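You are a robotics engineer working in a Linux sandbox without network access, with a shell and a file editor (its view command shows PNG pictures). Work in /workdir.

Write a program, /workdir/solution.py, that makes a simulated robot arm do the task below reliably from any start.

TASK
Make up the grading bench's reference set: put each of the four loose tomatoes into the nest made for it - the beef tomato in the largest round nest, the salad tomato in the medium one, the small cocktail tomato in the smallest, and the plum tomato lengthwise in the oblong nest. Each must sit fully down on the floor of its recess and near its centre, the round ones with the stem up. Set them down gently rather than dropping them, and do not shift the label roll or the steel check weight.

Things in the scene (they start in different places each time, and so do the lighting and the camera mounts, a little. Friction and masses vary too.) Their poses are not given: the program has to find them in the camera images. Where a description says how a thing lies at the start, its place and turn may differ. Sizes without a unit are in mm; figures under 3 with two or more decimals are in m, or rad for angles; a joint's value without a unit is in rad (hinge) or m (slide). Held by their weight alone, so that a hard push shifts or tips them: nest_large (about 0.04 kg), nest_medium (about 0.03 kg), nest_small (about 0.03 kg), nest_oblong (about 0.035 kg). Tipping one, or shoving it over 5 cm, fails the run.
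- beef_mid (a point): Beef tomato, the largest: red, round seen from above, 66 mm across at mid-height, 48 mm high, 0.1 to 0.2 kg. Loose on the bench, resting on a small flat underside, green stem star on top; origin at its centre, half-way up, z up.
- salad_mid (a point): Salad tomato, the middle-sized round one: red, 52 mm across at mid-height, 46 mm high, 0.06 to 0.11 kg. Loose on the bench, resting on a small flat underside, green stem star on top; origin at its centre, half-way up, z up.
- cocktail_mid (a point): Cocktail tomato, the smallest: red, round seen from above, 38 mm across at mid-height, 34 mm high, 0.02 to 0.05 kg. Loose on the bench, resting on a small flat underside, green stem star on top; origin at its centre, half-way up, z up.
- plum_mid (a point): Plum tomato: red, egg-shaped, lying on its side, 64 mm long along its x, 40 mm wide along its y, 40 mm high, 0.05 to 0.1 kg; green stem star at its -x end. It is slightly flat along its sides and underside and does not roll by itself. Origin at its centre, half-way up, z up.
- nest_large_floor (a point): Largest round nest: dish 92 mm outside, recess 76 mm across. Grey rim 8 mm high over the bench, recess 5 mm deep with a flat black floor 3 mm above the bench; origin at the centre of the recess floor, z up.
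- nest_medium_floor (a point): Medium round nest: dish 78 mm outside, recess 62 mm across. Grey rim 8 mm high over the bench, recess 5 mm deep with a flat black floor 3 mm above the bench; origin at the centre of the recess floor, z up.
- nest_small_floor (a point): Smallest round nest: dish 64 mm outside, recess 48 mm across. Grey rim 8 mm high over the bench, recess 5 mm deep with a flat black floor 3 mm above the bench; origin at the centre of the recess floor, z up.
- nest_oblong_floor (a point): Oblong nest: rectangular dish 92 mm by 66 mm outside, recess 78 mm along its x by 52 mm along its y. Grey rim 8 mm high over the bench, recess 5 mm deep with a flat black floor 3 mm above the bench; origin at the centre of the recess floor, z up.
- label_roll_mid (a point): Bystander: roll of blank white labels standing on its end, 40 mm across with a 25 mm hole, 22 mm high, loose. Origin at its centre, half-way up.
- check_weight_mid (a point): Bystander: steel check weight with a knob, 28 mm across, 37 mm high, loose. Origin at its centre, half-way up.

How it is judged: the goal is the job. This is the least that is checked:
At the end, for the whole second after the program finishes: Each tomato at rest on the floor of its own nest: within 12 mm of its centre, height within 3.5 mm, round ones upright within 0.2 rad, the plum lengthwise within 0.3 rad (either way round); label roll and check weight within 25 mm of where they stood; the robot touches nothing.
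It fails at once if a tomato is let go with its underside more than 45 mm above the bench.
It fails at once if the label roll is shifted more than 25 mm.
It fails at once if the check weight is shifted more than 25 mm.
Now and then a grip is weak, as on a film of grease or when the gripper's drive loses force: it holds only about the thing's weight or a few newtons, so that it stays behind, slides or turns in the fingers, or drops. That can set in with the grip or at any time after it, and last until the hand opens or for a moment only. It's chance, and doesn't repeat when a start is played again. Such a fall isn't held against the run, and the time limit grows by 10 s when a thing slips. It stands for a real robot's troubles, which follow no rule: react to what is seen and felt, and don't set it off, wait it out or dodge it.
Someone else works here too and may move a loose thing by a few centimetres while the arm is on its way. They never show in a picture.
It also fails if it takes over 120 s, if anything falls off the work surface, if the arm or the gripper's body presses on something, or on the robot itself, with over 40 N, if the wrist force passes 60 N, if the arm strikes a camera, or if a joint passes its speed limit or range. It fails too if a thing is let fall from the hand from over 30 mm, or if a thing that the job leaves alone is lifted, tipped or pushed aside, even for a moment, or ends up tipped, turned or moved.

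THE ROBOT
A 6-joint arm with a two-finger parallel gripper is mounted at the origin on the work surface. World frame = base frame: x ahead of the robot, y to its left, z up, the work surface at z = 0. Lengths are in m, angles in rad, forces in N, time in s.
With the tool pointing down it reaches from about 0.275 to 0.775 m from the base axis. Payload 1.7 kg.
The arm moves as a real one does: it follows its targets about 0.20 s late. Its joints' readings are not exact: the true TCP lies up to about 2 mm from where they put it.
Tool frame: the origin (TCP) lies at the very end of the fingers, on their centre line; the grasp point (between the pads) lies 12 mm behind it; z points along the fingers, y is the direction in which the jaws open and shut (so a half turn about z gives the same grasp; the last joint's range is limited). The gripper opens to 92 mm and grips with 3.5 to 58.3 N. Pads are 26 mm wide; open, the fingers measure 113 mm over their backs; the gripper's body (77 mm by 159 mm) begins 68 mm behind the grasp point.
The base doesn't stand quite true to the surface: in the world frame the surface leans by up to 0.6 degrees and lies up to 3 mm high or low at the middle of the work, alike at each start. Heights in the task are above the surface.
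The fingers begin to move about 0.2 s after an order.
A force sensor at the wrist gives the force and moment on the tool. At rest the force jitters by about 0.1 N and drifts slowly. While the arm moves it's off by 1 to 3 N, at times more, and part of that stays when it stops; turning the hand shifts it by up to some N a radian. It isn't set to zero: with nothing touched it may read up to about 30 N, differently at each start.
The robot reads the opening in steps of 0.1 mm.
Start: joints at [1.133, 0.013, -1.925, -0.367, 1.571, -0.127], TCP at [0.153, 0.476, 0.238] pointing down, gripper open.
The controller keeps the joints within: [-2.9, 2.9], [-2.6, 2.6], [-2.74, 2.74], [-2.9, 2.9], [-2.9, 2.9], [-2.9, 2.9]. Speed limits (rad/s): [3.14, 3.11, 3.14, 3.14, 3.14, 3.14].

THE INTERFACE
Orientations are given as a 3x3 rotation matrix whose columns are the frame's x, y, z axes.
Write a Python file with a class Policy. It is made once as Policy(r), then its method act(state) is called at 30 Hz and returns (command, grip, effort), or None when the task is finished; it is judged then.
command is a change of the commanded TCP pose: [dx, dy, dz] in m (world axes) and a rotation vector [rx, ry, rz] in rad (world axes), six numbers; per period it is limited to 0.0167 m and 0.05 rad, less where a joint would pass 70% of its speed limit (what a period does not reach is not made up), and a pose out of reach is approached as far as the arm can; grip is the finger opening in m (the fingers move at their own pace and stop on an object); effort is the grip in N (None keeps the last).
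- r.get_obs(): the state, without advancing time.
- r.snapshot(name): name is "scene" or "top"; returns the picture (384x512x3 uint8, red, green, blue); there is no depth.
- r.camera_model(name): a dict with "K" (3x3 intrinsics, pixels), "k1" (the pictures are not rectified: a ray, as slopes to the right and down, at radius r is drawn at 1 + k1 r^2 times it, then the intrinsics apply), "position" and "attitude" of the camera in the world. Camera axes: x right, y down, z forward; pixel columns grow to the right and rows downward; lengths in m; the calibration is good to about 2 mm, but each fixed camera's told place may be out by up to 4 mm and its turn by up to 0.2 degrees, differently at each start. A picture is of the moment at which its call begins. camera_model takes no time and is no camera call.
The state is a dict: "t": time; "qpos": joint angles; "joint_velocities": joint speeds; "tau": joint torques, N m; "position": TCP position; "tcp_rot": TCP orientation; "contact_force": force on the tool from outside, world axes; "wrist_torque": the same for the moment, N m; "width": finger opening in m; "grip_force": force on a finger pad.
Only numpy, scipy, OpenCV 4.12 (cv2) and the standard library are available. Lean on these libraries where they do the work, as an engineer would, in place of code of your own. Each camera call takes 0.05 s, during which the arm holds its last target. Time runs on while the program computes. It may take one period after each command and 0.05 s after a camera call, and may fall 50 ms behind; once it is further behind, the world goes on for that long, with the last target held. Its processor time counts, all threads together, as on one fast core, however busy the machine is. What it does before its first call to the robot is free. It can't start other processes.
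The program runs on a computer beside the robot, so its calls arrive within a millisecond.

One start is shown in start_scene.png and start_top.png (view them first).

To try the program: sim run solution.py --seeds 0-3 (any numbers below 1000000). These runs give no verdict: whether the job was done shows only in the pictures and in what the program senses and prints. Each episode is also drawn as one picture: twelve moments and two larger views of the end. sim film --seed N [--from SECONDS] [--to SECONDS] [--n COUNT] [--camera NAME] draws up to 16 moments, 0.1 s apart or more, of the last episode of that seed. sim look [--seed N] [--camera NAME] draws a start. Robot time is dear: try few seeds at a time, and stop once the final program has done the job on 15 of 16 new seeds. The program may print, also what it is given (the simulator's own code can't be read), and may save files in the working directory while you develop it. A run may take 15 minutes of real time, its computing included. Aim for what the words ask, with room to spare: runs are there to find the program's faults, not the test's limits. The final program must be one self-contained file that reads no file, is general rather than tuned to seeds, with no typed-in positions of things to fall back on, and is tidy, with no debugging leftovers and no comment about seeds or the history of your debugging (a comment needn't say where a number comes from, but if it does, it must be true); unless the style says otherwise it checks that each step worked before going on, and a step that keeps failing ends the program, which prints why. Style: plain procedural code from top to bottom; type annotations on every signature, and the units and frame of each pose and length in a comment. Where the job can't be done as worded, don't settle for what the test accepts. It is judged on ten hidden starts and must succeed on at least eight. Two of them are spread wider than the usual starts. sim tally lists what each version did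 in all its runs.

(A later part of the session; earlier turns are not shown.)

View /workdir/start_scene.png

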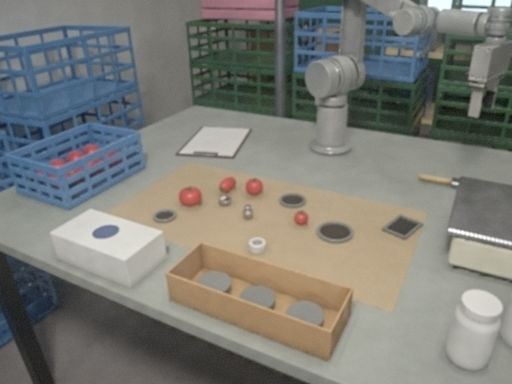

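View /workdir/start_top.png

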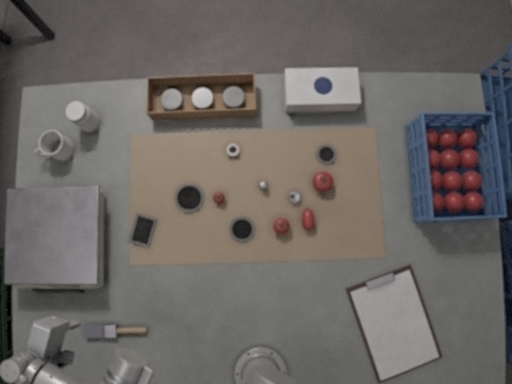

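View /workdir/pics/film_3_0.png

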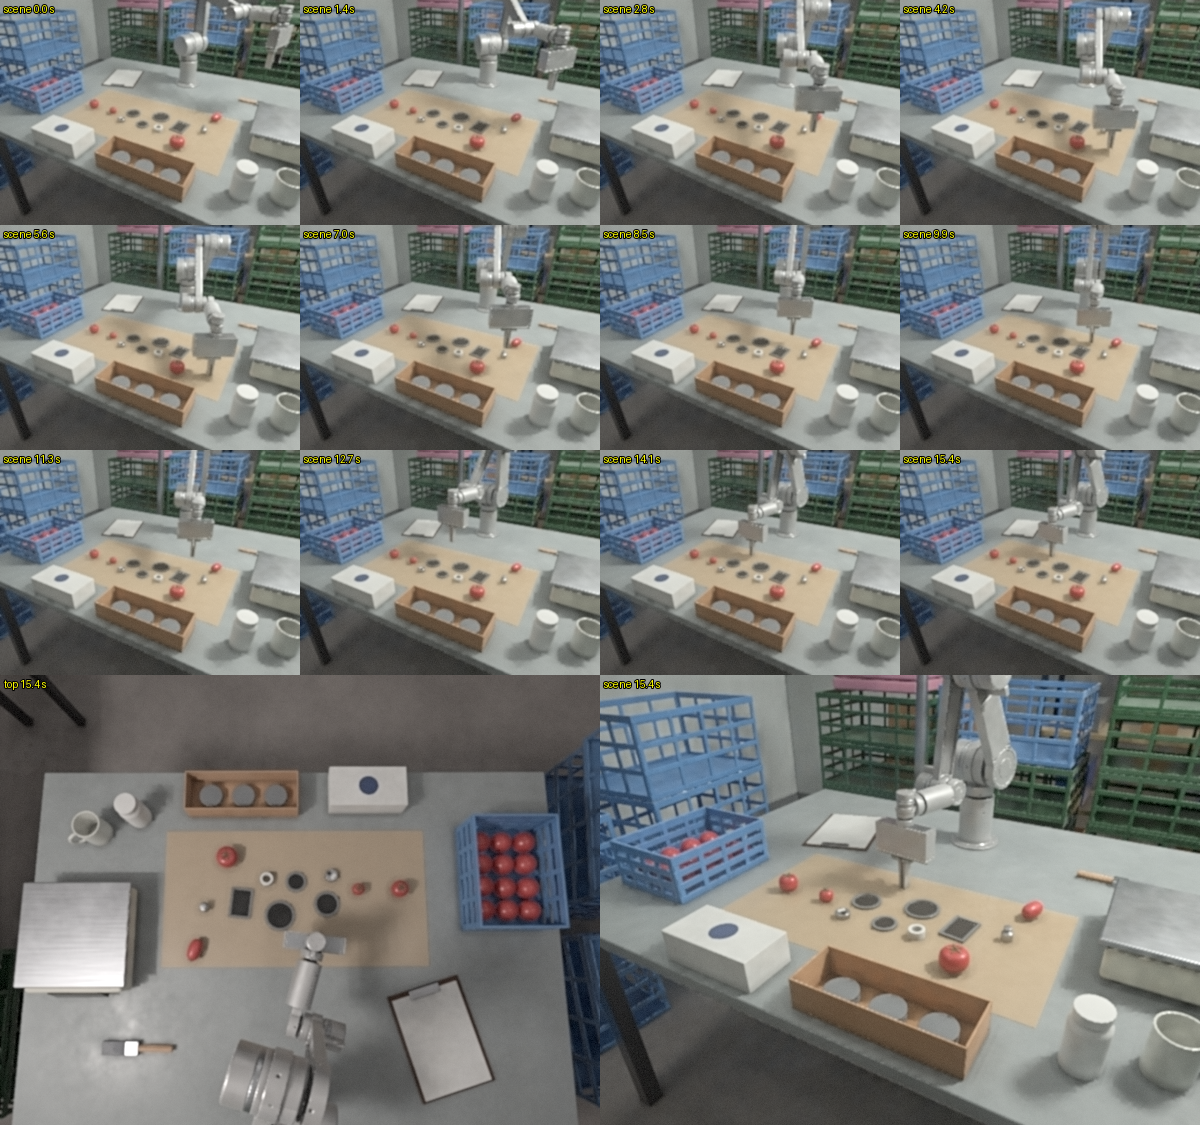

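```bash
cd /workdir; cat > v0.py <<'E'
import numpy as np,cv2,pickle
def proj(c,P):
    q=(P-c['position'])@c['attitude']; s=q[...,:2]/q[...,2:]
    s=s*(1+c['k1']*(s**2).sum(-1,keepdims=True)); return s*np.diag(c['K'])[:2]+c['K'][:2,2]
X,Y=np.meshgrid(np.arange(0.85,0.25,-0.002),np.arange(0.55,-0.55,-0.002),indexing='ij')
out=[];o2=[]
for i in range(16):
    im,c=pickle.load(open(f'data/d{i}.pkl','rb'))['top']
    m=proj(c,np.dstack([X,Y,0*X])).astype('f4')
    o=cv2.remap(im,m,None,cv2.INTER_CUBIC); out.append(o[...,::-1])
    f=cv2.GaussianBlur(o.astype('f4'),(0,0),1.2)
    w=(f[...,0]-f[...,2])/(f.sum(-1)+1)
    o2.append(np.clip((w+0.05)*1200,0,255).astype('u1'))
cv2.imwrite('T.png',np.vstack([np.hstack(out[i:i+3]) for i in range(1,16,3)]))
cv2.imwrite('S.png',np.vstack([np.hstack(o2[i:i+3]) for i in range(1,16,3)]))
E
python3 v0.py
```

View /workdir/T.png

View /workdir/S.png

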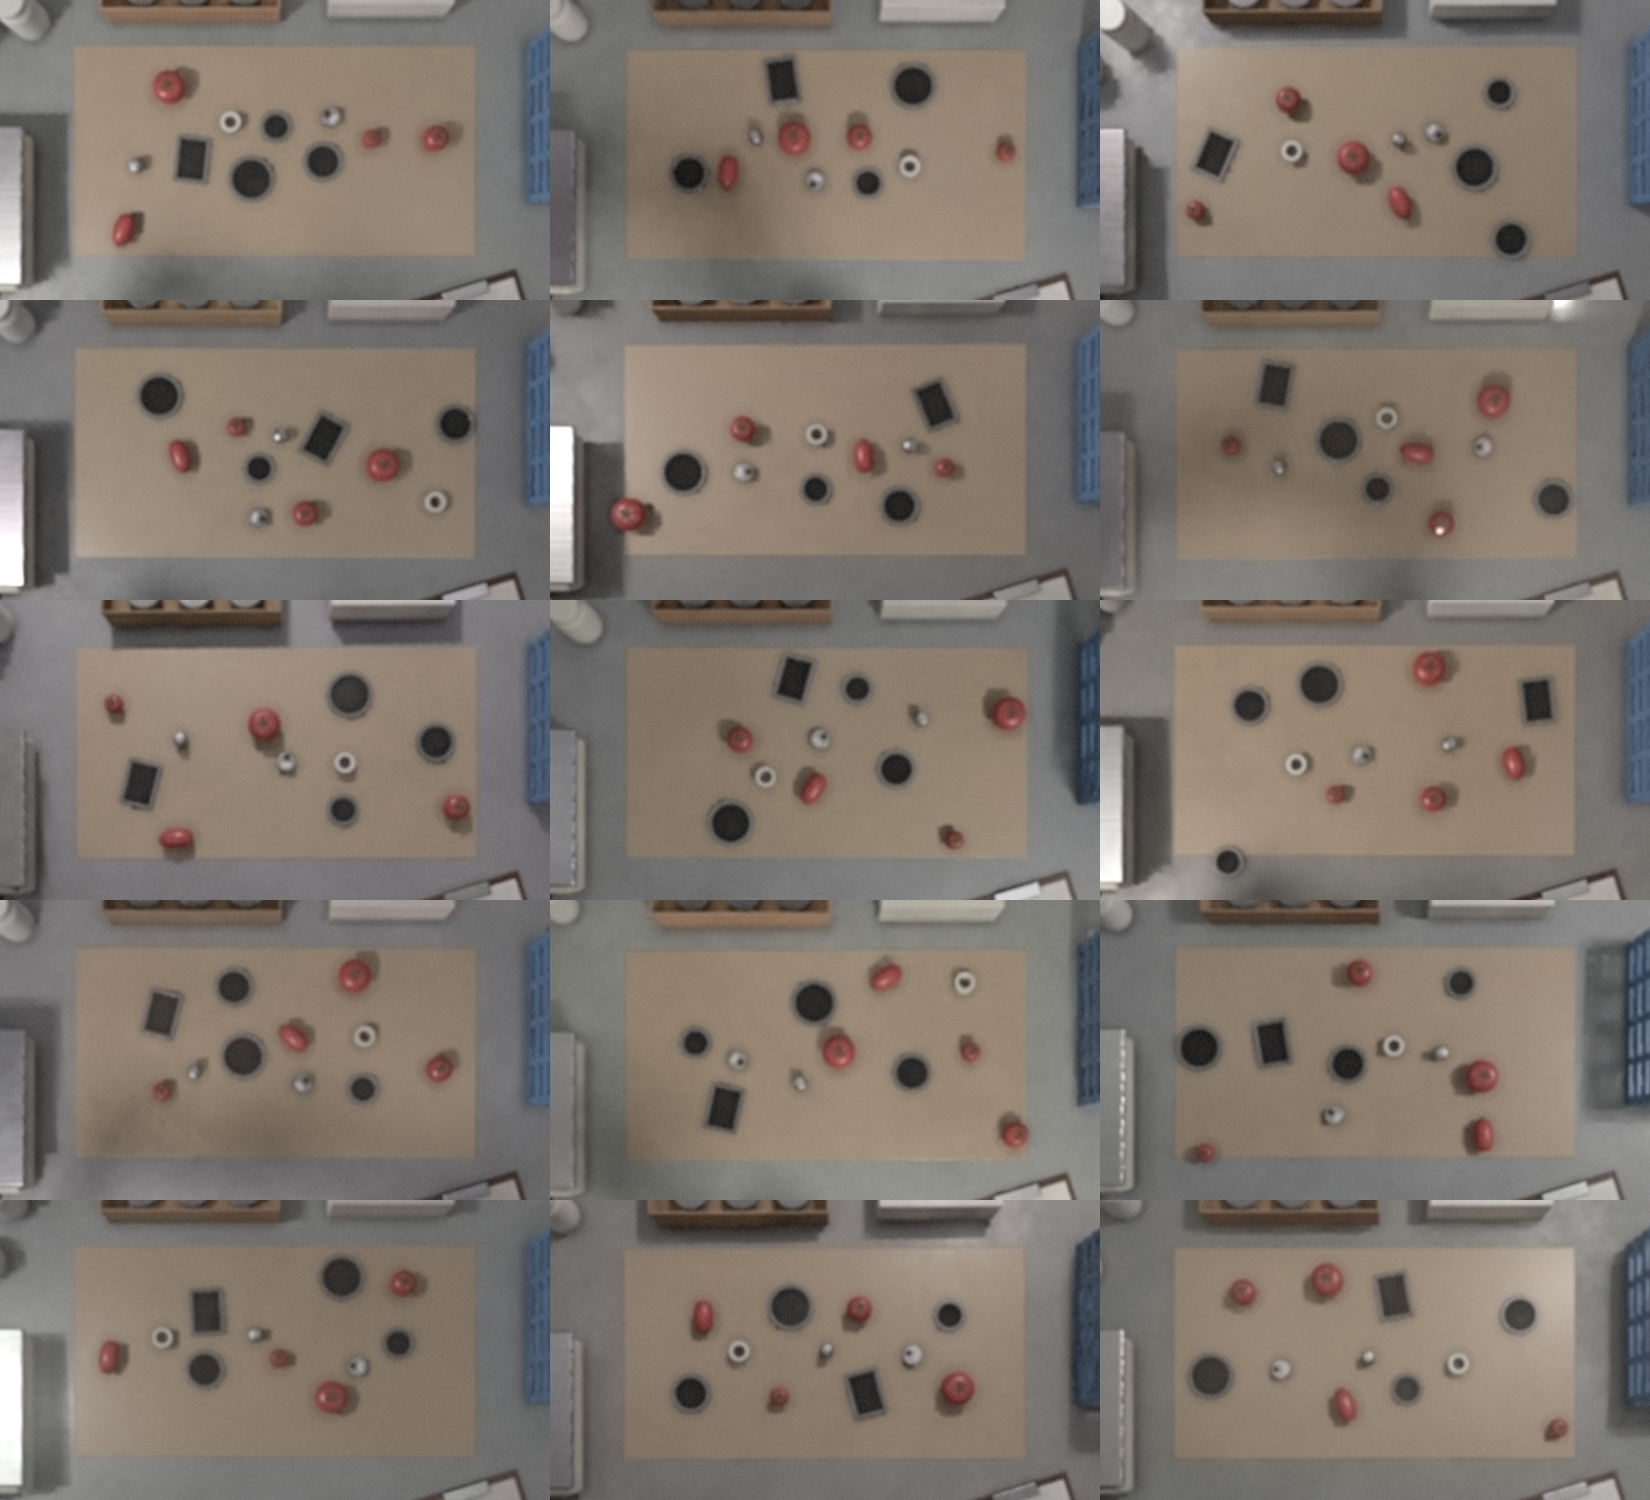

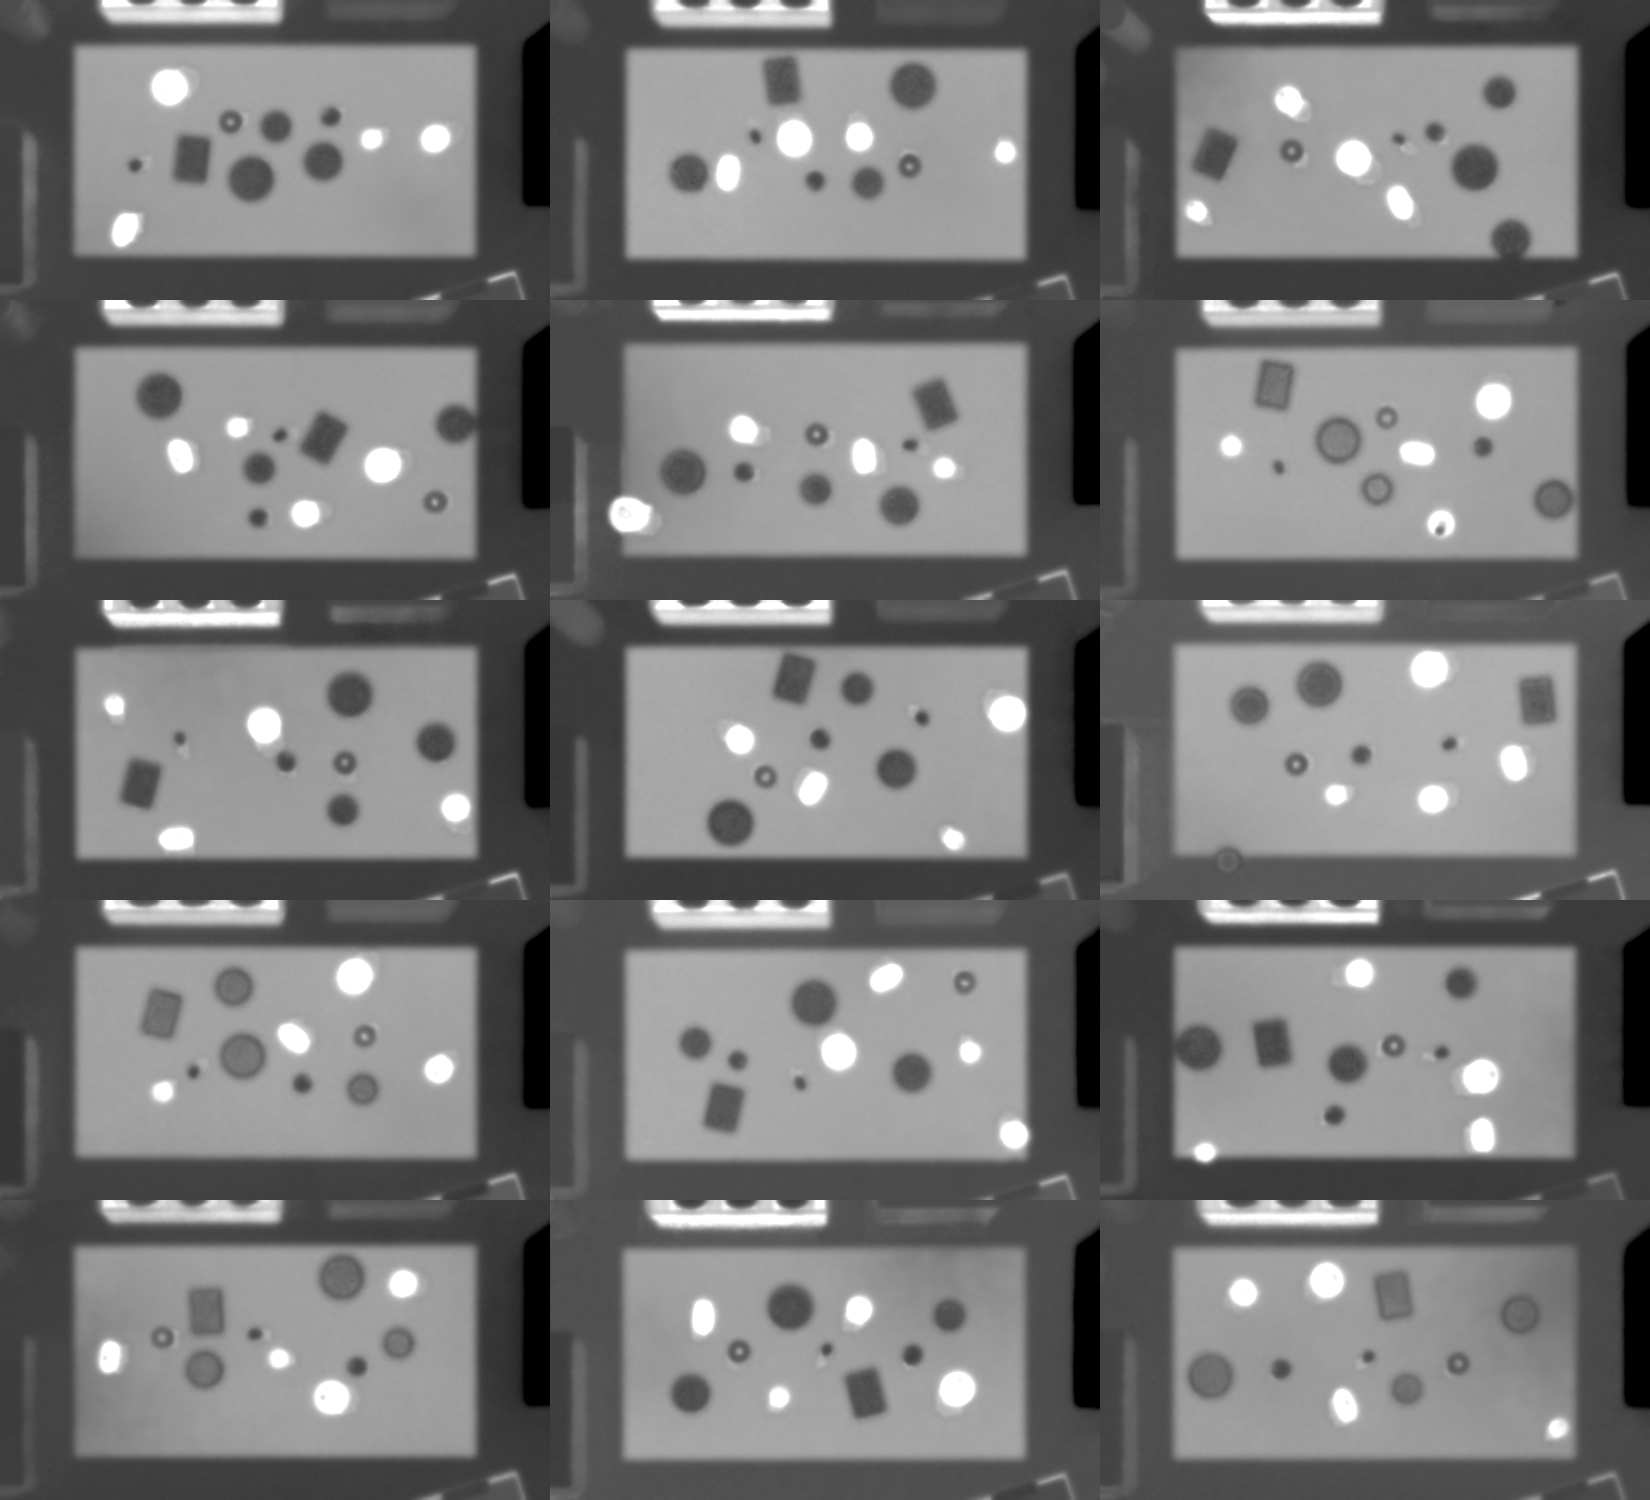

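```bash
cd /workdir; cat > part1.py <<'E'
"""Put four tomatoes into their nests.

Each round: survey the bench with the top camera, pick one tomato, carry it to its nest and
lower it until the wrist feels the floor. The next survey checks the result. Just before the
hand goes down, the scene camera checks that nothing nearby has been moved since the survey.

Units: m, rad, N, s. Positions are in the world (base) frame unless a comment says otherwise.
A "height" is measured up from the bench, a "z" from the world origin. A "yaw" is the direction
of a thing's (or the tool's) x axis about world z. Pixels are (column, row).
"""
from dataclasses import dataclass, field
from typing import Any, Generator, Optional

import cv2
import numpy as np
from scipy import ndimage, optimize
from scipy.spatial.transform import Rotation

Array = np.ndarray
Command = tuple[Array, float, float]  # TCP pose change (m, rad; world), opening (m), grip (N)

# Tomatoes: length, width, height (m, own frame). Nests: recess length, width (m, own frame).
TOMATO = {"beef": (0.066, 0.066, 0.048), "salad": (0.052, 0.052, 0.046),
          "cocktail": (0.038, 0.038, 0.034), "plum": (0.064, 0.040, 0.040)}
RECESS = {"beef": (0.076, 0.076), "salad": (0.062, 0.062),
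          "cocktail": (0.048, 0.048), "plum": (0.078, 0.052)}
RIM_WIDTH = 0.0075     # m
RIM_HEIGHT = 0.008     # m above the bench
FLOOR_HEIGHT = 0.003   # m above the bench
BYSTANDER = (0.044, 0.044, 0.036)  # m, a size that stands for any other small thing
BENCH = np.array([0.0, -0.005, 0.001])  # bench z = BENCH . (x, y, 1), m, world

# The plan view: the top picture redrawn on a world grid, rows along x and columns along y.
CELL = 0.002                            # m
PLAN_ORIGIN = np.array([0.20, -0.56])   # m, world x, y of cell (0, 0)
PLAN_SHAPE = (330, 560)
PLAN_XY = PLAN_ORIGIN + CELL * np.moveaxis(np.indices(PLAN_SHAPE), 0, -1)  # m, world
PLAN_REACH = np.linalg.norm(PLAN_XY, axis=-1)                              # m from the base axis


class Abort(Exception):
    """The job cannot go on; the message says why."""


@dataclass
class Thing:
    xy: Array                         # m, world, centre as the top camera sees it
    yaw: float                        # rad, world, direction of the long axis
    size: tuple[float, float, float]  # m, length, width, height in its own frame
    stem: Optional[Array] = None      # unit vector, world, centre to stem; None if not seen


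@dataclass
class Survey:
    tomatoes: dict[str, Thing]
    nests: dict[str, Thing]
    bystanders: list[Thing]
    off_mat: Array        # plan view, m, distance outside the mat
    scene_picture: Array  # the scene camera's picture at the time of the survey


# ---------------------------------------------------------------- geometry

def bench_z(xy: Array) -> Array:
    """World z (m) of the bench under world points xy (m)."""
    return xy @ BENCH[:2] + BENCH[2]


def above(xy: Array, height: float) -> Array:
    """World points (m) at a height (m) above the bench over world points xy (m)."""
    return np.concatenate([xy, np.asarray(bench_z(xy) + height)[..., None]], axis=-1)


def heading(angle: Any) -> Array:
    """Unit vectors in the world x-y plane at the given angles (rad)."""
    return np.stack([np.cos(angle), np.sin(angle)], axis=-1)


def turned(points: Array, yaw: float) -> Array:
    """Plane points (m) in a frame at yaw (rad), expressed in world axes."""
    return points @ heading(np.array([yaw, yaw + np.pi / 2]))


def axis_error(angle: Any) -> Any:
    """An angle between two undirected axes (rad), wrapped to +-pi/2."""
    return (angle + np.pi / 2) % np.pi - np.pi / 2


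def project(camera: dict, points: Array) -> Array:
    """Pixels at which world points (m) are drawn."""
    rays = (points - camera["position"]) @ camera["attitude"]
    slopes = rays[..., :2] / rays[..., 2:]
    slopes = slopes * (1 + camera["k1"] * (slopes ** 2).sum(-1, keepdims=True))
    return slopes * np.diag(camera["K"])[:2] + camera["K"][:2, 2]


def plan_view(camera: dict, picture: Array, height: float) -> Array:
    """The picture on the plan grid, true to place for things at the given height (m)."""
    pixels = project(camera, above(PLAN_XY, height)).astype(np.float32)
    return np.maximum(cv2.remap(picture, pixels, None, cv2.INTER_CUBIC,
                                borderMode=cv2.BORDER_REPLICATE), 1.0)


def at_height(camera: dict, xy: Array, drawn_at: float, height: float) -> Array:
    """World xy (m) of points at `height` (m) that show at xy in a plan view for `drawn_at` (m)."""
    eye = camera["position"]
    return eye[:2] + (xy - eye[:2]) * (eye[2] - height) / (eye[2] - drawn_at)


def sample(plan: Array, xy: Array) -> Array:
    """Values of a plan view at world points xy (m)."""
    cells = np.moveaxis((xy - PLAN_ORIGIN) / CELL, -1, 0)
    return ndimage.map_coordinates(plan, cells, order=1, mode="nearest")


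def distance_to(mask: Array) -> Array:
    """Plan view of the distance (m) to the nearest cell of the mask."""
    return CELL * cv2.distanceTransform((~mask).astype(np.uint8), cv2.DIST_L2, 5)


# ---------------------------------------------------------------- seeing

def warmth(plan: Array) -> Array:
    """Brown against grey, whatever the shade: about 0.09 on the mat, 0 on steel and rims."""
    smooth = cv2.GaussianBlur(plan, (0, 0), 0.8)
    return (smooth[..., 0] - smooth[..., 2]) / smooth.sum(-1)


def redness(plan: Array) -> Array:
    """Red against all else: about 0.3 on a tomato, under 0.06 on the mat."""
    return (plan[..., 0] - plan[..., 1]) / (plan.sum(-1) + 60.0)


def find_mat(plan: Array) -> tuple[Array, float, float]:
    """The mat's cells in the plan view, the warmth of the bare bench and that of the mat."""
    warm = warmth(plan)
    bench_level, mat_level = np.percentile(warm[(PLAN_REACH > 0.3) & (PLAN_REACH < 0.8)], [15, 70])
    brown = (warm > (bench_level + mat_level) / 2) & (redness(plan) < 0.08)
    labels, _ = ndimage.label(cv2.morphologyEx(brown.astype(np.uint8), cv2.MORPH_OPEN, np.ones((9, 9))))
    largest = labels == 1 + np.argmax(np.bincount(labels.ravel(), minlength=2)[1:])
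    corners = cv2.boxPoints(cv2.minAreaRect(cv2.findNonZero(largest.astype(np.uint8))))
    mat = cv2.fillConvexPoly(np.zeros(PLAN_SHAPE, np.uint8), np.round(corners).astype(np.int32), 1)
    return mat > 0, float(bench_level), float(mat_level)


def red_blobs(plan: Array, area: Array) -> list[Array]:
    """Plan masks of the tomato-coloured blobs in the area, touching ones cut apart."""
    red = (redness(plan) > 0.125).astype(np.uint8)
    red = ndimage.binary_fill_holes(cv2.morphologyEx(red, cv2.MORPH_CLOSE, np.ones((3, 3))))
    cores, count = ndimage.label((distance_to(~red) > 0.012) & area)
    gap, nearest = ndimage.distance_transform_edt(cores == 0, return_indices=True)
    owner = np.where(red & (gap * CELL < 0.022), cores[tuple(nearest)], 0)
    blobs = []
    for label in range(1, count + 1):
        hull = cv2.convexHull(cv2.findNonZero((owner == label).astype(np.uint8)))
        blobs.append(cv2.fillConvexPoly(np.zeros(PLAN_SHAPE, np.uint8), hull, 1) > 0)
    return blobs


def find_tomatoes(camera: dict, picture: Array, area: Array) -> dict[str, Thing]:
    """The tomatoes in the area (a plan mask), told apart by their outlines."""
    drawn_at = 0.022  # m, about the height of every tomato's centre
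    plan = plan_view(camera, picture, drawn_at)
    blobs = red_blobs(plan, area)
    shapes = [np.linalg.eigh(np.cov(PLAN_XY[blob].T)) for blob in blobs]
    misfit = np.array([[np.linalg.norm(4 * np.sqrt(spread[::-1]) - size[:2]) for spread, _ in shapes]
                       for size in TOMATO.values()])  # m
    tomatoes = {}
    for row, column in zip(*optimize.linear_sum_assignment(misfit ** 2)):
        if misfit[row, column] < 0.022:
            name, long_axis = list(TOMATO)[row], shapes[column][1][:, 1]
            xy = at_height(camera, PLAN_XY[blobs[column]].mean(0), drawn_at, TOMATO[name][2] / 2)
            tomatoes[name] = Thing(xy, float(np.arctan2(long_axis[1], long_axis[0])), TOMATO[name])
            DBG.append((name, (4000*np.sqrt(shapes[column][0])).round(1)))
    return tomatoes


def recess_outline(name: str, grow: float) -> Array:
    """Points (m, nest frame) around a nest's recess, `grow` (m) outside its edge."""
    half = np.array(RECESS[name]) / 2
    if name != "plum":
        return (half + grow) * heading(np.linspace(0, 2 * np.pi, 72, endpoint=False))
    along, across = np.linspace(-0.9, 0.9, 21) * half[0], np.linspace(-0.85, 0.85, 15) * half[1]
    return np.array([(x, side * (half[1] + grow)) for side in (-1, 1) for x in along]
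                    + [(side * (half[0] + grow), y) for side in (-1, 1) for y in across])


def outline_mean(plan: Array, points: Array) -> Array:
    """For every cell, the mean of the plan view over points (m, world axes) around that cell."""
    kernel = np.zeros((61, 61), np.float32)
    np.add.at(kernel, tuple(np.round(points / CELL + 30).astype(int).T), 1 / len(points))
    return cv2.filter2D(plan, -1, kernel)


def find_nest(name: str, brightness: Array, tint: Array, red: Array, area: Array) -> Optional[Thing]:
    """Find a nest, empty or filled, as a grey rim around a darker inside.

    The plan views are log brightness, warmth (0 as the bench, 1 as the mat) and tomato cover.
    """
    inside, rim, outside = (recess_outline(name, grow) for grow in (-0.003, 0.0035, 0.012))
    best, start = -np.inf, np.zeros(3)  # start: x, y (m), yaw (rad), world
    for yaw in np.arange(0, np.pi, np.pi / 15) if name == "plum" else [0.0]:
        score = (outline_mean(brightness - 0.5 * tint, turned(rim, yaw))
                 - outline_mean(brightness, turned(inside, yaw)))
        cell = np.unravel_index(np.argmax(np.where(area, score, -np.inf)), PLAN_SHAPE)
        if score[cell] > best:
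            best, start = score[cell], np.append(PLAN_XY[cell], yaw)

    def misfit(pose: Array) -> float:
        """Minus the contrast at the rim's two edges for pose = x, y (m), yaw (rad), world."""
        dark, grey, bare = (pose[:2] + turned(points, pose[2]) for points in (inside, rim, outside))
        inner_edge = (sample(brightness, grey) - sample(brightness, dark)) * uncovered
        outer_edge = np.clip(sample(tint, bare), 0, 1) - np.clip(sample(tint, grey), 0, 1)
        return -float(np.mean(inner_edge + 0.5 * outer_edge))

    uncovered = 1 - sample(red, start[:2] + turned(inside, start[2]))
    simplex = start + np.vstack([np.zeros(3), np.diag([0.002, 0.002, 0.08])])
    pose = optimize.minimize(misfit, start, method="Nelder-Mead",
                             options={"initial_simplex": simplex, "xatol": 1e-3, "fatol": 1e-4, "maxfev": 120}).x
    DBG.append((name, round(float(best),2), (1000*(pose-start))[:2].round(1)))
    if best < 0.03:
        return None
    length, width = np.array(RECESS[name]) + 2 * RIM_WIDTH
    return Thing(pose[:2], float(pose[2]), (length, width, RIM_HEIGHT))


def footprint(things: list[Thing]) -> Array:
    """Plan mask of the bench that the things cover, each taken as a rounded bar."""
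    mask = np.zeros(PLAN_SHAPE, np.uint8)
    for thing in things:
        length, width, _ = thing.size
        ends = thing.xy + np.outer([-0.5, 0.5], (length - width) * heading(thing.yaw))
        first, last = np.round((ends - PLAN_ORIGIN) / CELL)[:, ::-1].astype(int).tolist()
        cv2.line(mask, first, last, 1, round(width / CELL))
    return mask > 0


def find_bystanders(plan: Array, tint: Array, off_mat: Array, known: list[Thing]) -> list[Thing]:
    """Whatever else stands there: grey spots on the mat and bright spots beside it."""
    grey = plan.mean(-1).astype(np.uint8)
    bright = grey > 1.25 * cv2.medianBlur(grey, 41)
    on_mat = distance_to(off_mat > 0) > 0.006
    spots = np.where(on_mat, tint < cv2.medianBlur(np.uint8(100 * np.clip(tint, 0, 2)), 61) / 100 - 0.35, bright)
    spots &= (off_mat < 0.03) & (distance_to(footprint(known)) > 0.012)
    labels, count = ndimage.label(cv2.morphologyEx(spots.astype(np.uint8), cv2.MORPH_CLOSE, np.ones((3, 3))))
    cells = [PLAN_XY[labels == label] for label in range(1, count + 1)]
    return [Thing(xy.mean(0), 0.0, BYSTANDER) for xy in cells if len(xy) >= 20]


def read_bench(camera: dict, picture: Array, scene_picture: Array) -> Survey:
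    """Everything that the top camera's picture shows on and next to the mat."""
    plan = plan_view(camera, picture, 0.006)
    mat, bench_level, mat_level = find_mat(plan)
    off_mat = distance_to(mat)
    area = (off_mat < 0.07) & (PLAN_REACH > 0.30) & (PLAN_REACH < 0.80)
    tint = (warmth(plan) - bench_level) / (mat_level - bench_level)
    tomatoes = find_tomatoes(camera, picture, area)
    brightness = np.log(plan[..., 1:].mean(-1) + 30.0)
    red = (redness(plan) > 0.08).astype(np.float32)
    nests = {}
    for name in RECESS:
        nest = find_nest(name, brightness, np.clip(tint, 0, 1.5), red, area)
        if nest is not None:
            nests[name] = nest
    bystanders = find_bystanders(plan_view(camera, picture, 0.015), tint, off_mat,
                                 [*tomatoes.values(), *nests.values()])
    return Survey(tomatoes, nests, bystanders, off_mat, scene_picture)
DBG=[]
E
cat > v1.py <<'E'
import pickle,time,sys,cv2,numpy as np
import part1 as S
def draw(c,im,s):
    o=np.ascontiguousarray(np.clip(S.plan_view(c,im,0.01),0,255).astype('u1')[...,::-1])
    P=lambda xy:tuple(np.round((xy-S.PLAN_ORIGIN)/S.CELL)[::-1].astype(int).tolist())
    for n,t in s.nests.items():
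        for p in t.xy+S.turned(S.recess_outline(n,0),t.yaw): o[P(p)[::-1]]=(0,255,0)
    for n,t in s.tomatoes.items(): cv2.putText(o,n[0],P(t.xy+.02),0,.5,(255,255,0))
    for t in s.bystanders: cv2.circle(o,P(t.xy),11,(255,0,255))
    return o
if __name__=='__main__':
  out=[]
  for i in range(16):
    im,c=pickle.load(open(f'data/d{i}.pkl','rb'))['top']; im=im.astype('f4')
    t=time.process_time(); S.DBG.clear(); s=S.read_bench(c,im,None); print(i,round(time.process_time()-t,2),len(s.bystanders),*[' '.join(map(str,d)) for d in S.DBG])
    out.append(draw(c,im,s))
  cv2.imwrite('T.png',np.vstack([np.hstack(out[i:i+3]) for i in range(1,16,3)]))
E
python3 v1.py
```

View /workdir/T.png

```text
0 0.62 4 beef [62.9 65.8] salad [48.5 48.7] cocktail [31.1 33.3] plum [40.5 66.8] beef 0.33 [0.  0.4] salad 0.27 [ 0.9 -1.2] cocktail 0.25 [-1.6  0.8] plum 0.32 [-0.7  0.3]
1 0.61 3 beef [63.7 65.8] salad [47.5 50.1] plum [41.1 65.1] beef 0.25 [0.  0.6] salad 0.2 [ 0.6 -0.4] cocktail 0.2 [ 0.1 -0.5] plum 0.16 [-0.6 -1.3]
2 0.57 3 beef [63.6 65.8] salad [47.8 49.7] cocktail [29.4 33.7] plum [41.1 64.5] beef 0.23 [ 0.5 -0.5] salad 0.18 [-0.6  0.1] cocktail 0.22 [-0.5 -0.7] plum 0.16 [-0.2 -0.5]
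3 0.59 3 beef [62.6 63.2] plum [40.6 63.4] beef 0.27 [-0.6  0.9] salad 0.27 [0.5 0.9] cocktail 0.25 [ 0.6 -0. ] plum 0.26 [0.4 0.5]
4 0.6 3 beef [62.2 66.9] salad [47.  47.8] plum [39.5 63.3] beef 0.28 [-0.5  0.2] salad 0.2 [-1.  -0.1] cocktail 0.23 [-0.5 -0.7] plum 0.19 [-0.8  0.6]
5 0.55 4 beef [63.6 70. ] salad [40.3 48.3] cocktail [30.9 32.5] plum [40.9 64.6] beef 0.36 [0. 0.] salad 0.22 [-1.  -0.4] cocktail 0.24 [0.1 0.1] plum 0.17 [-0.5  0. ]
6 0.65 3 beef [60.6 63.2] plum [37.8 63.7] beef 0.15 [-0.7 -0.5] salad 0.18 [-0.8  0.1] cocktail 0.13 [-0.1  0. ] plum 0.13 [-1.   0.7]
7 0.6 3 beef [62.3 63.4] salad [47.8 49.8] plum [39.4 64.4] beef 0.19 [0.7 0.7] salad 0.2 [-0.2 -0.6] cocktail 0.2 [-0.9 -0.3] plum 0.22 [0.1 0.6]
8 0.59 3 beef [63.2 66.4] salad [47.7 50.1] plum [40.7 63.9] beef 0.33 [0.8 1. ] salad 0.25 [-0.2  0.7] cocktail 0.23 [-0.5  0.5] plum 0.26 [-0.3  0.4]
9 0.63 3 beef [64.2 67.1] salad [47.8 49.7] plum [43.4 64.8] beef 0.26 [ 0.2 -0.1] salad 0.21 [0.1 1. ] cocktail 0.42 [ 0.6 -0.3] plum 0.2 [-0.3 -0.1]
10 0.6 3 beef [63. 66.] salad [46.3 47.8] plum [39.9 63.2] beef 0.13 [-1.  1.] salad 0.11 [1.1 1. ] cocktail 0.12 [0.  0.5] plum 0.08 [-0.7  0.9]
11 0.59 3 beef [62.9 64.9] salad [47.5 48.6] cocktail [29.9 33.1] plum [40.3 64.1] beef 0.27 [-0.5  0.1] salad 0.22 [ 0.1 -0.3] cocktail 0.23 [-0.2 -0.6] plum 0.24 [-0.3 -0.3]
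12 0.58 4 beef [61.5 63.9] salad [47.4 49.3] plum [40.7 62.5] beef 0.29 [ 0.7 -0.7] salad 0.19 [-0.2  0.5] cocktail 0.16 [-0.5 -0.6] plum 0.23 [0.1 0.3]
13 0.58 4 beef [60.7 61.9] plum [34.8 59.1] beef 0.13 [0.6 0.3] salad 0.11 [ 0.8 -0.8] cocktail 0.09 [-0.6  0.2] plum 0.1 [ 0.6 -0.8]
14 0.56 3 beef [62.8 65.1] plum [40.  65.2] beef 0.27 [-0.4 -0.9] salad 0.3 [0.3 0.5] cocktail 0.37 [ 0.7 -0.6] plum 0.28 [ 0.4 -0.4]
15 0.56 5 beef [59.6 62.1] plum [36.4 61.2] beef 0.11 [0.7 0.1] salad 0.26 [-0.7  0.4] cocktail 0.07 [0.9 1.6] plum 0.09 [-1.1  2.1]
```

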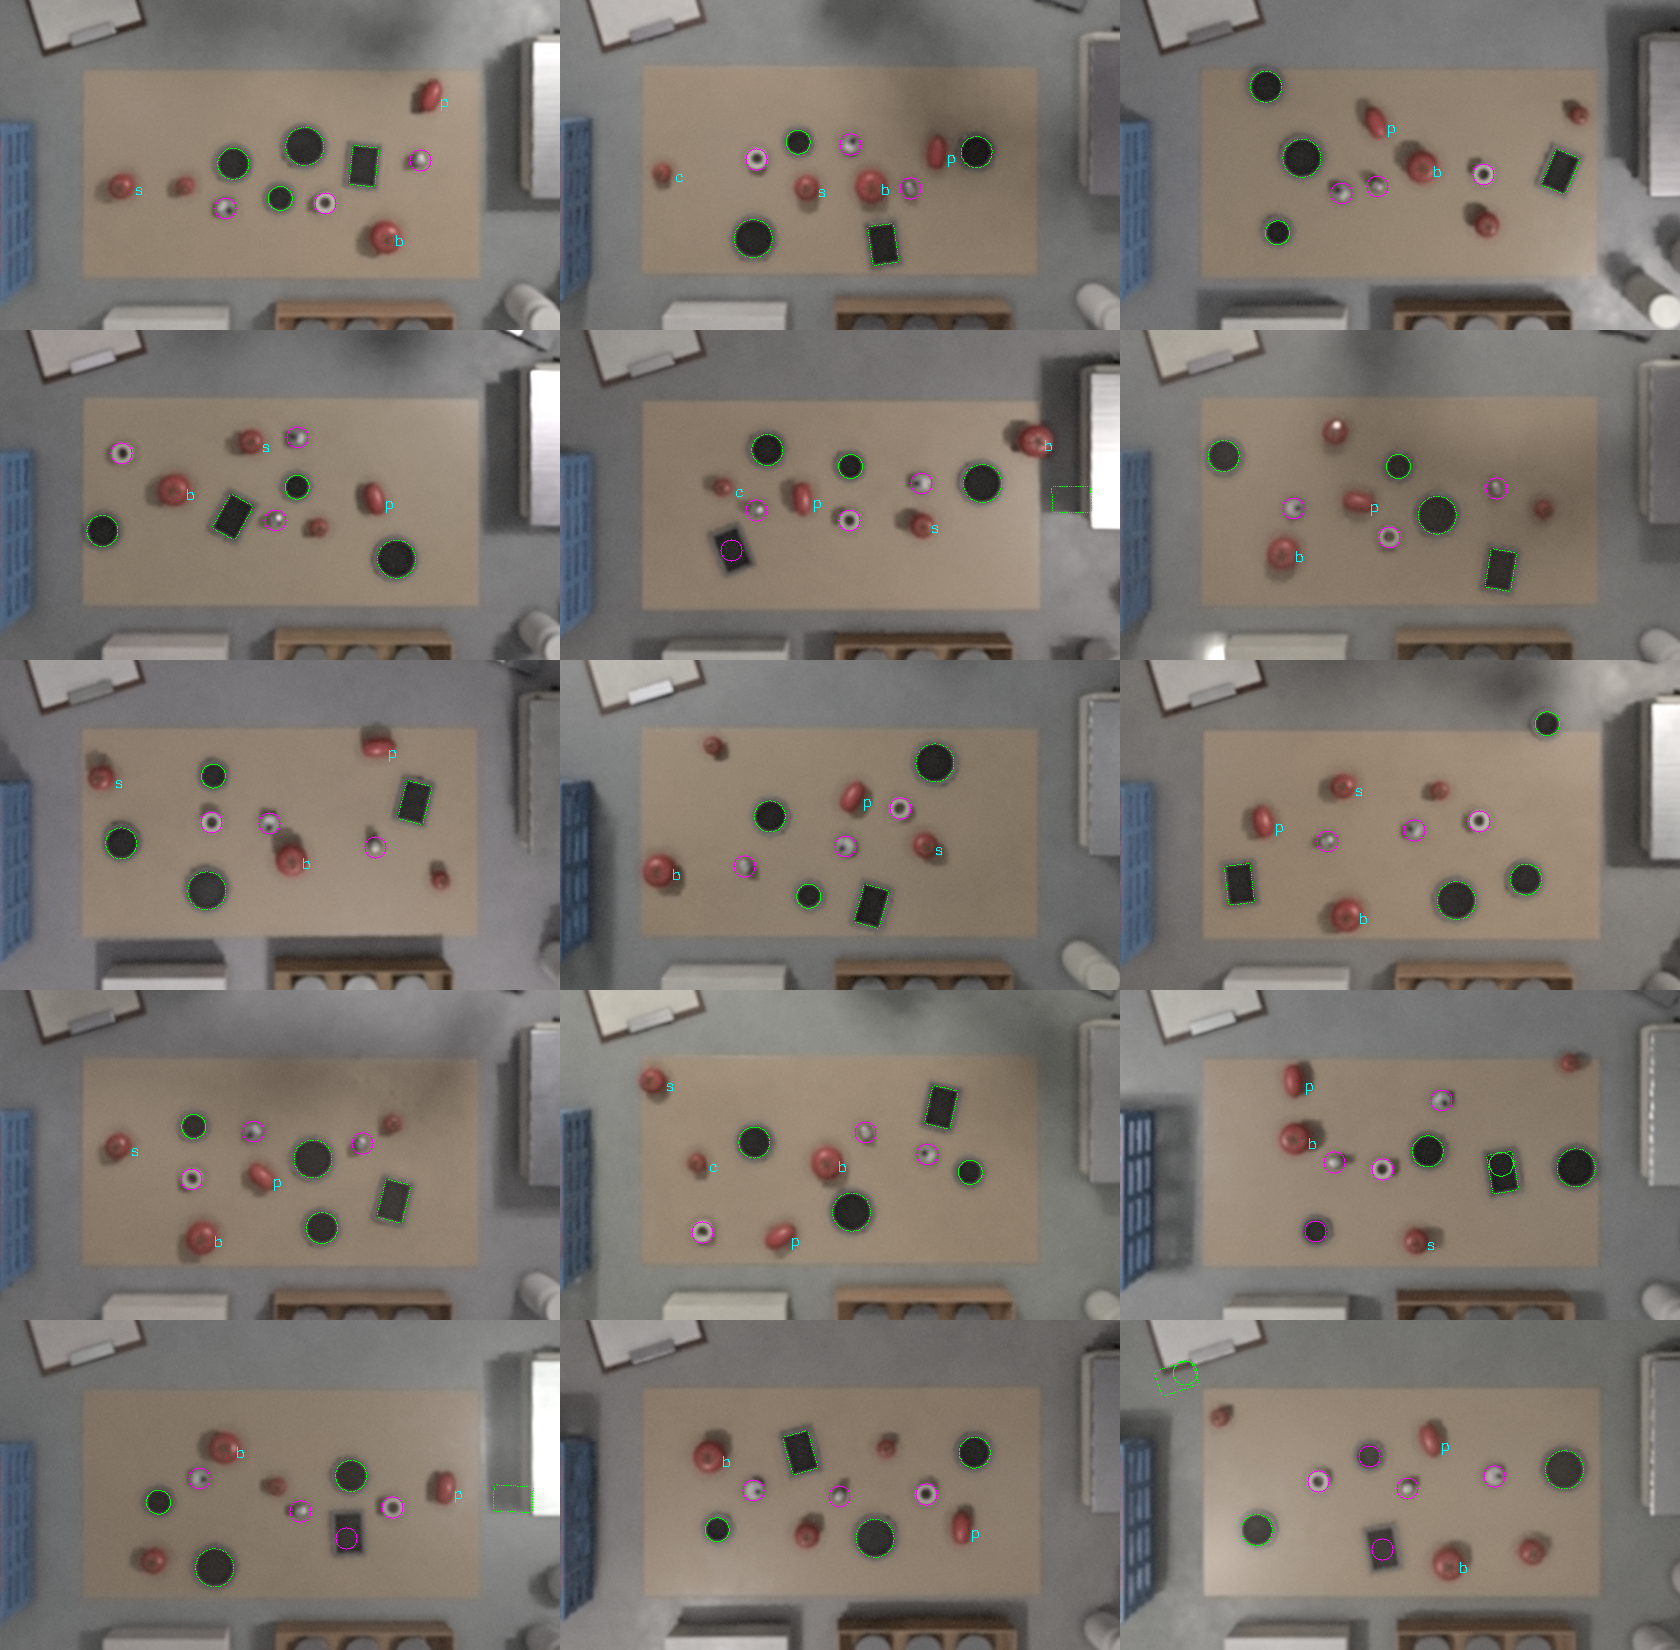

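```bash
cd /workdir; cat > v2.py <<'E'
import pickle,cv2,numpy as np
import part1 as S
np.set_printoptions(linewidth=200,suppress=True,precision=2)
rows=[];
for i in range(16):
    im,c=pickle.load(open(f'data/d{i}.pkl','rb'))['top']; im=im.astype('f4')
    p=S.plan_view(c,im,0.022); r=S.redness(p); mat,b,m=S.find_mat(p)
    s=S.read_bench(c,im,None)
    print(i,'mat red',np.median(r[mat]).round(3),round(b,3),round(m,3))
    n=s.nests['beef']; p6=S.plan_view(c,im,.006); rr=np.arange(0.026,0.056,0.003)
    pts=n.xy+rr[:,None,None]*S.heading(np.linspace(0,6.28,40))
    print('  G',S.sample(p6[...,1:].mean(-1),pts).mean(1).round(0),'tint',((S.sample(S.warmth(p6),pts).mean(1)-b)/(m-b)))
    lab,k=S.ndimage.label((r>0.09)&(s.off_mat<0.03)); ar=np.bincount(lab.ravel())[1:]; row=[]
    for l in np.argsort(-ar)[:4]:
        y,x=map(int,S.ndimage.center_of_mass(lab==l+1)); sl=np.s_[y-22:y+22,x-22:x+22]
        row+=[np.clip(p[sl][...,::-1]*1.3,0,255),np.repeat(np.clip(r[sl]*900,0,255)[...,None],3,2)]
    rows.append(cv2.resize(np.hstack(row).astype('u1'),None,fx=2.5,fy=2.5,interpolation=cv2.INTER_CUBIC))
cv2.imwrite('T.png',np.hstack([np.vstack(rows[:8]),np.vstack(rows[8:])]))
E
python3 v2.py
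```

View /workdir/T.png

```text
0 mat red 0.034 0.012 0.086
  G [ 33.  32.  34.  49.  73.  89.  95.  99. 106. 111.] tint [0.15 0.15 0.15 0.14 0.17 0.28 0.45 0.64 0.78 0.87]
1 mat red 0.035 0.003 0.083
  G [ 45.  43.  45.  58.  82. 100. 106. 111. 118. 125.] tint [0.18 0.19 0.19 0.21 0.26 0.36 0.52 0.69 0.82 0.9 ]
2 mat red 0.036 0.003 0.087
  G [ 36.  35.  38.  56.  80.  95. 100. 105. 112. 118.] tint [0.22 0.23 0.25 0.25 0.29 0.39 0.54 0.69 0.8  0.88]
3 mat red 0.034 0.0 0.083
  G [ 35.  32.  35.  53.  78.  95.  98.  98. 103. 109.] tint [0.17 0.18 0.2  0.22 0.27 0.36 0.51 0.69 0.83 0.91]
4 mat red 0.032 0.001 0.081
  G [ 37.  35.  38.  54.  80.  98. 103. 107. 114. 121.] tint [0.17 0.19 0.22 0.25 0.29 0.39 0.54 0.7  0.82 0.9 ]
5 mat red 0.036 0.009 0.086
  G [ 38.  36.  38.  56.  85. 106. 113. 116. 123. 130.] tint [0.14 0.18 0.23 0.23 0.24 0.31 0.44 0.58 0.69 0.76]
6 mat red 0.036 0.01 0.087
  G [ 43.  41.  42.  54.  72.  85.  89.  91.  96. 101.] tint [0.61 0.6  0.54 0.42 0.36 0.4  0.53 0.69 0.82 0.91]
7 mat red 0.035 0.001 0.08
  G [ 52.  50.  49.  59.  80.  97. 104. 108. 115. 121.] tint [0.14 0.15 0.17 0.21 0.27 0.37 0.52 0.68 0.81 0.88]
8 mat red 0.034 -0.001 0.086
  G [ 33.  32.  34.  50.  76.  95.  98.  99. 103. 108.] tint [0.2  0.18 0.17 0.18 0.22 0.31 0.48 0.66 0.81 0.91]
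9 mat red 0.039 0.021 0.092
  G [ 43.  41.  43.  60.  86. 102. 107. 109. 114. 120.] tint [0.16 0.22 0.27 0.25 0.25 0.34 0.5  0.68 0.82 0.9 ]
10 mat red 0.036 0.003 0.085
  G [ 48.  47.  49.  62.  83.  98. 103. 106. 111. 116.] tint [0.55 0.55 0.52 0.45 0.42 0.47 0.59 0.73 0.84 0.92]
11 mat red 0.036 0.013 0.089
  G [ 37.  36.  38.  54.  76.  93. 101. 108. 116. 121.] tint [0.15 0.15 0.17 0.18 0.21 0.32 0.48 0.64 0.76 0.85]
12 mat red 0.033 0.0 0.08
  G [ 31.  29.  32.  48.  72.  87.  92.  96. 103. 110.] tint [0.18 0.19 0.2  0.2  0.24 0.33 0.46 0.59 0.67 0.72]
13 mat red 0.032 0.002 0.08
  G [ 42.  41.  43.  53.  72.  85.  90.  94. 100. 104.] tint [0.51 0.5  0.48 0.42 0.4  0.46 0.58 0.72 0.84 0.91]
14 mat red 0.035 0.016 0.082
  G [ 48.  46.  46.  56.  78.  94.  99. 103. 108. 114.] tint [-0.    0.01  0.03  0.07  0.12  0.23  0.42  0.62  0.77  0.88]
15 mat red 0.032 0.012 0.077
  G [ 53.  52.  53.  62.  80.  94.  99. 104. 110. 115.] tint [0.48 0.48 0.46 0.41 0.38 0.44 0.58 0.73 0.85 0.93]
```

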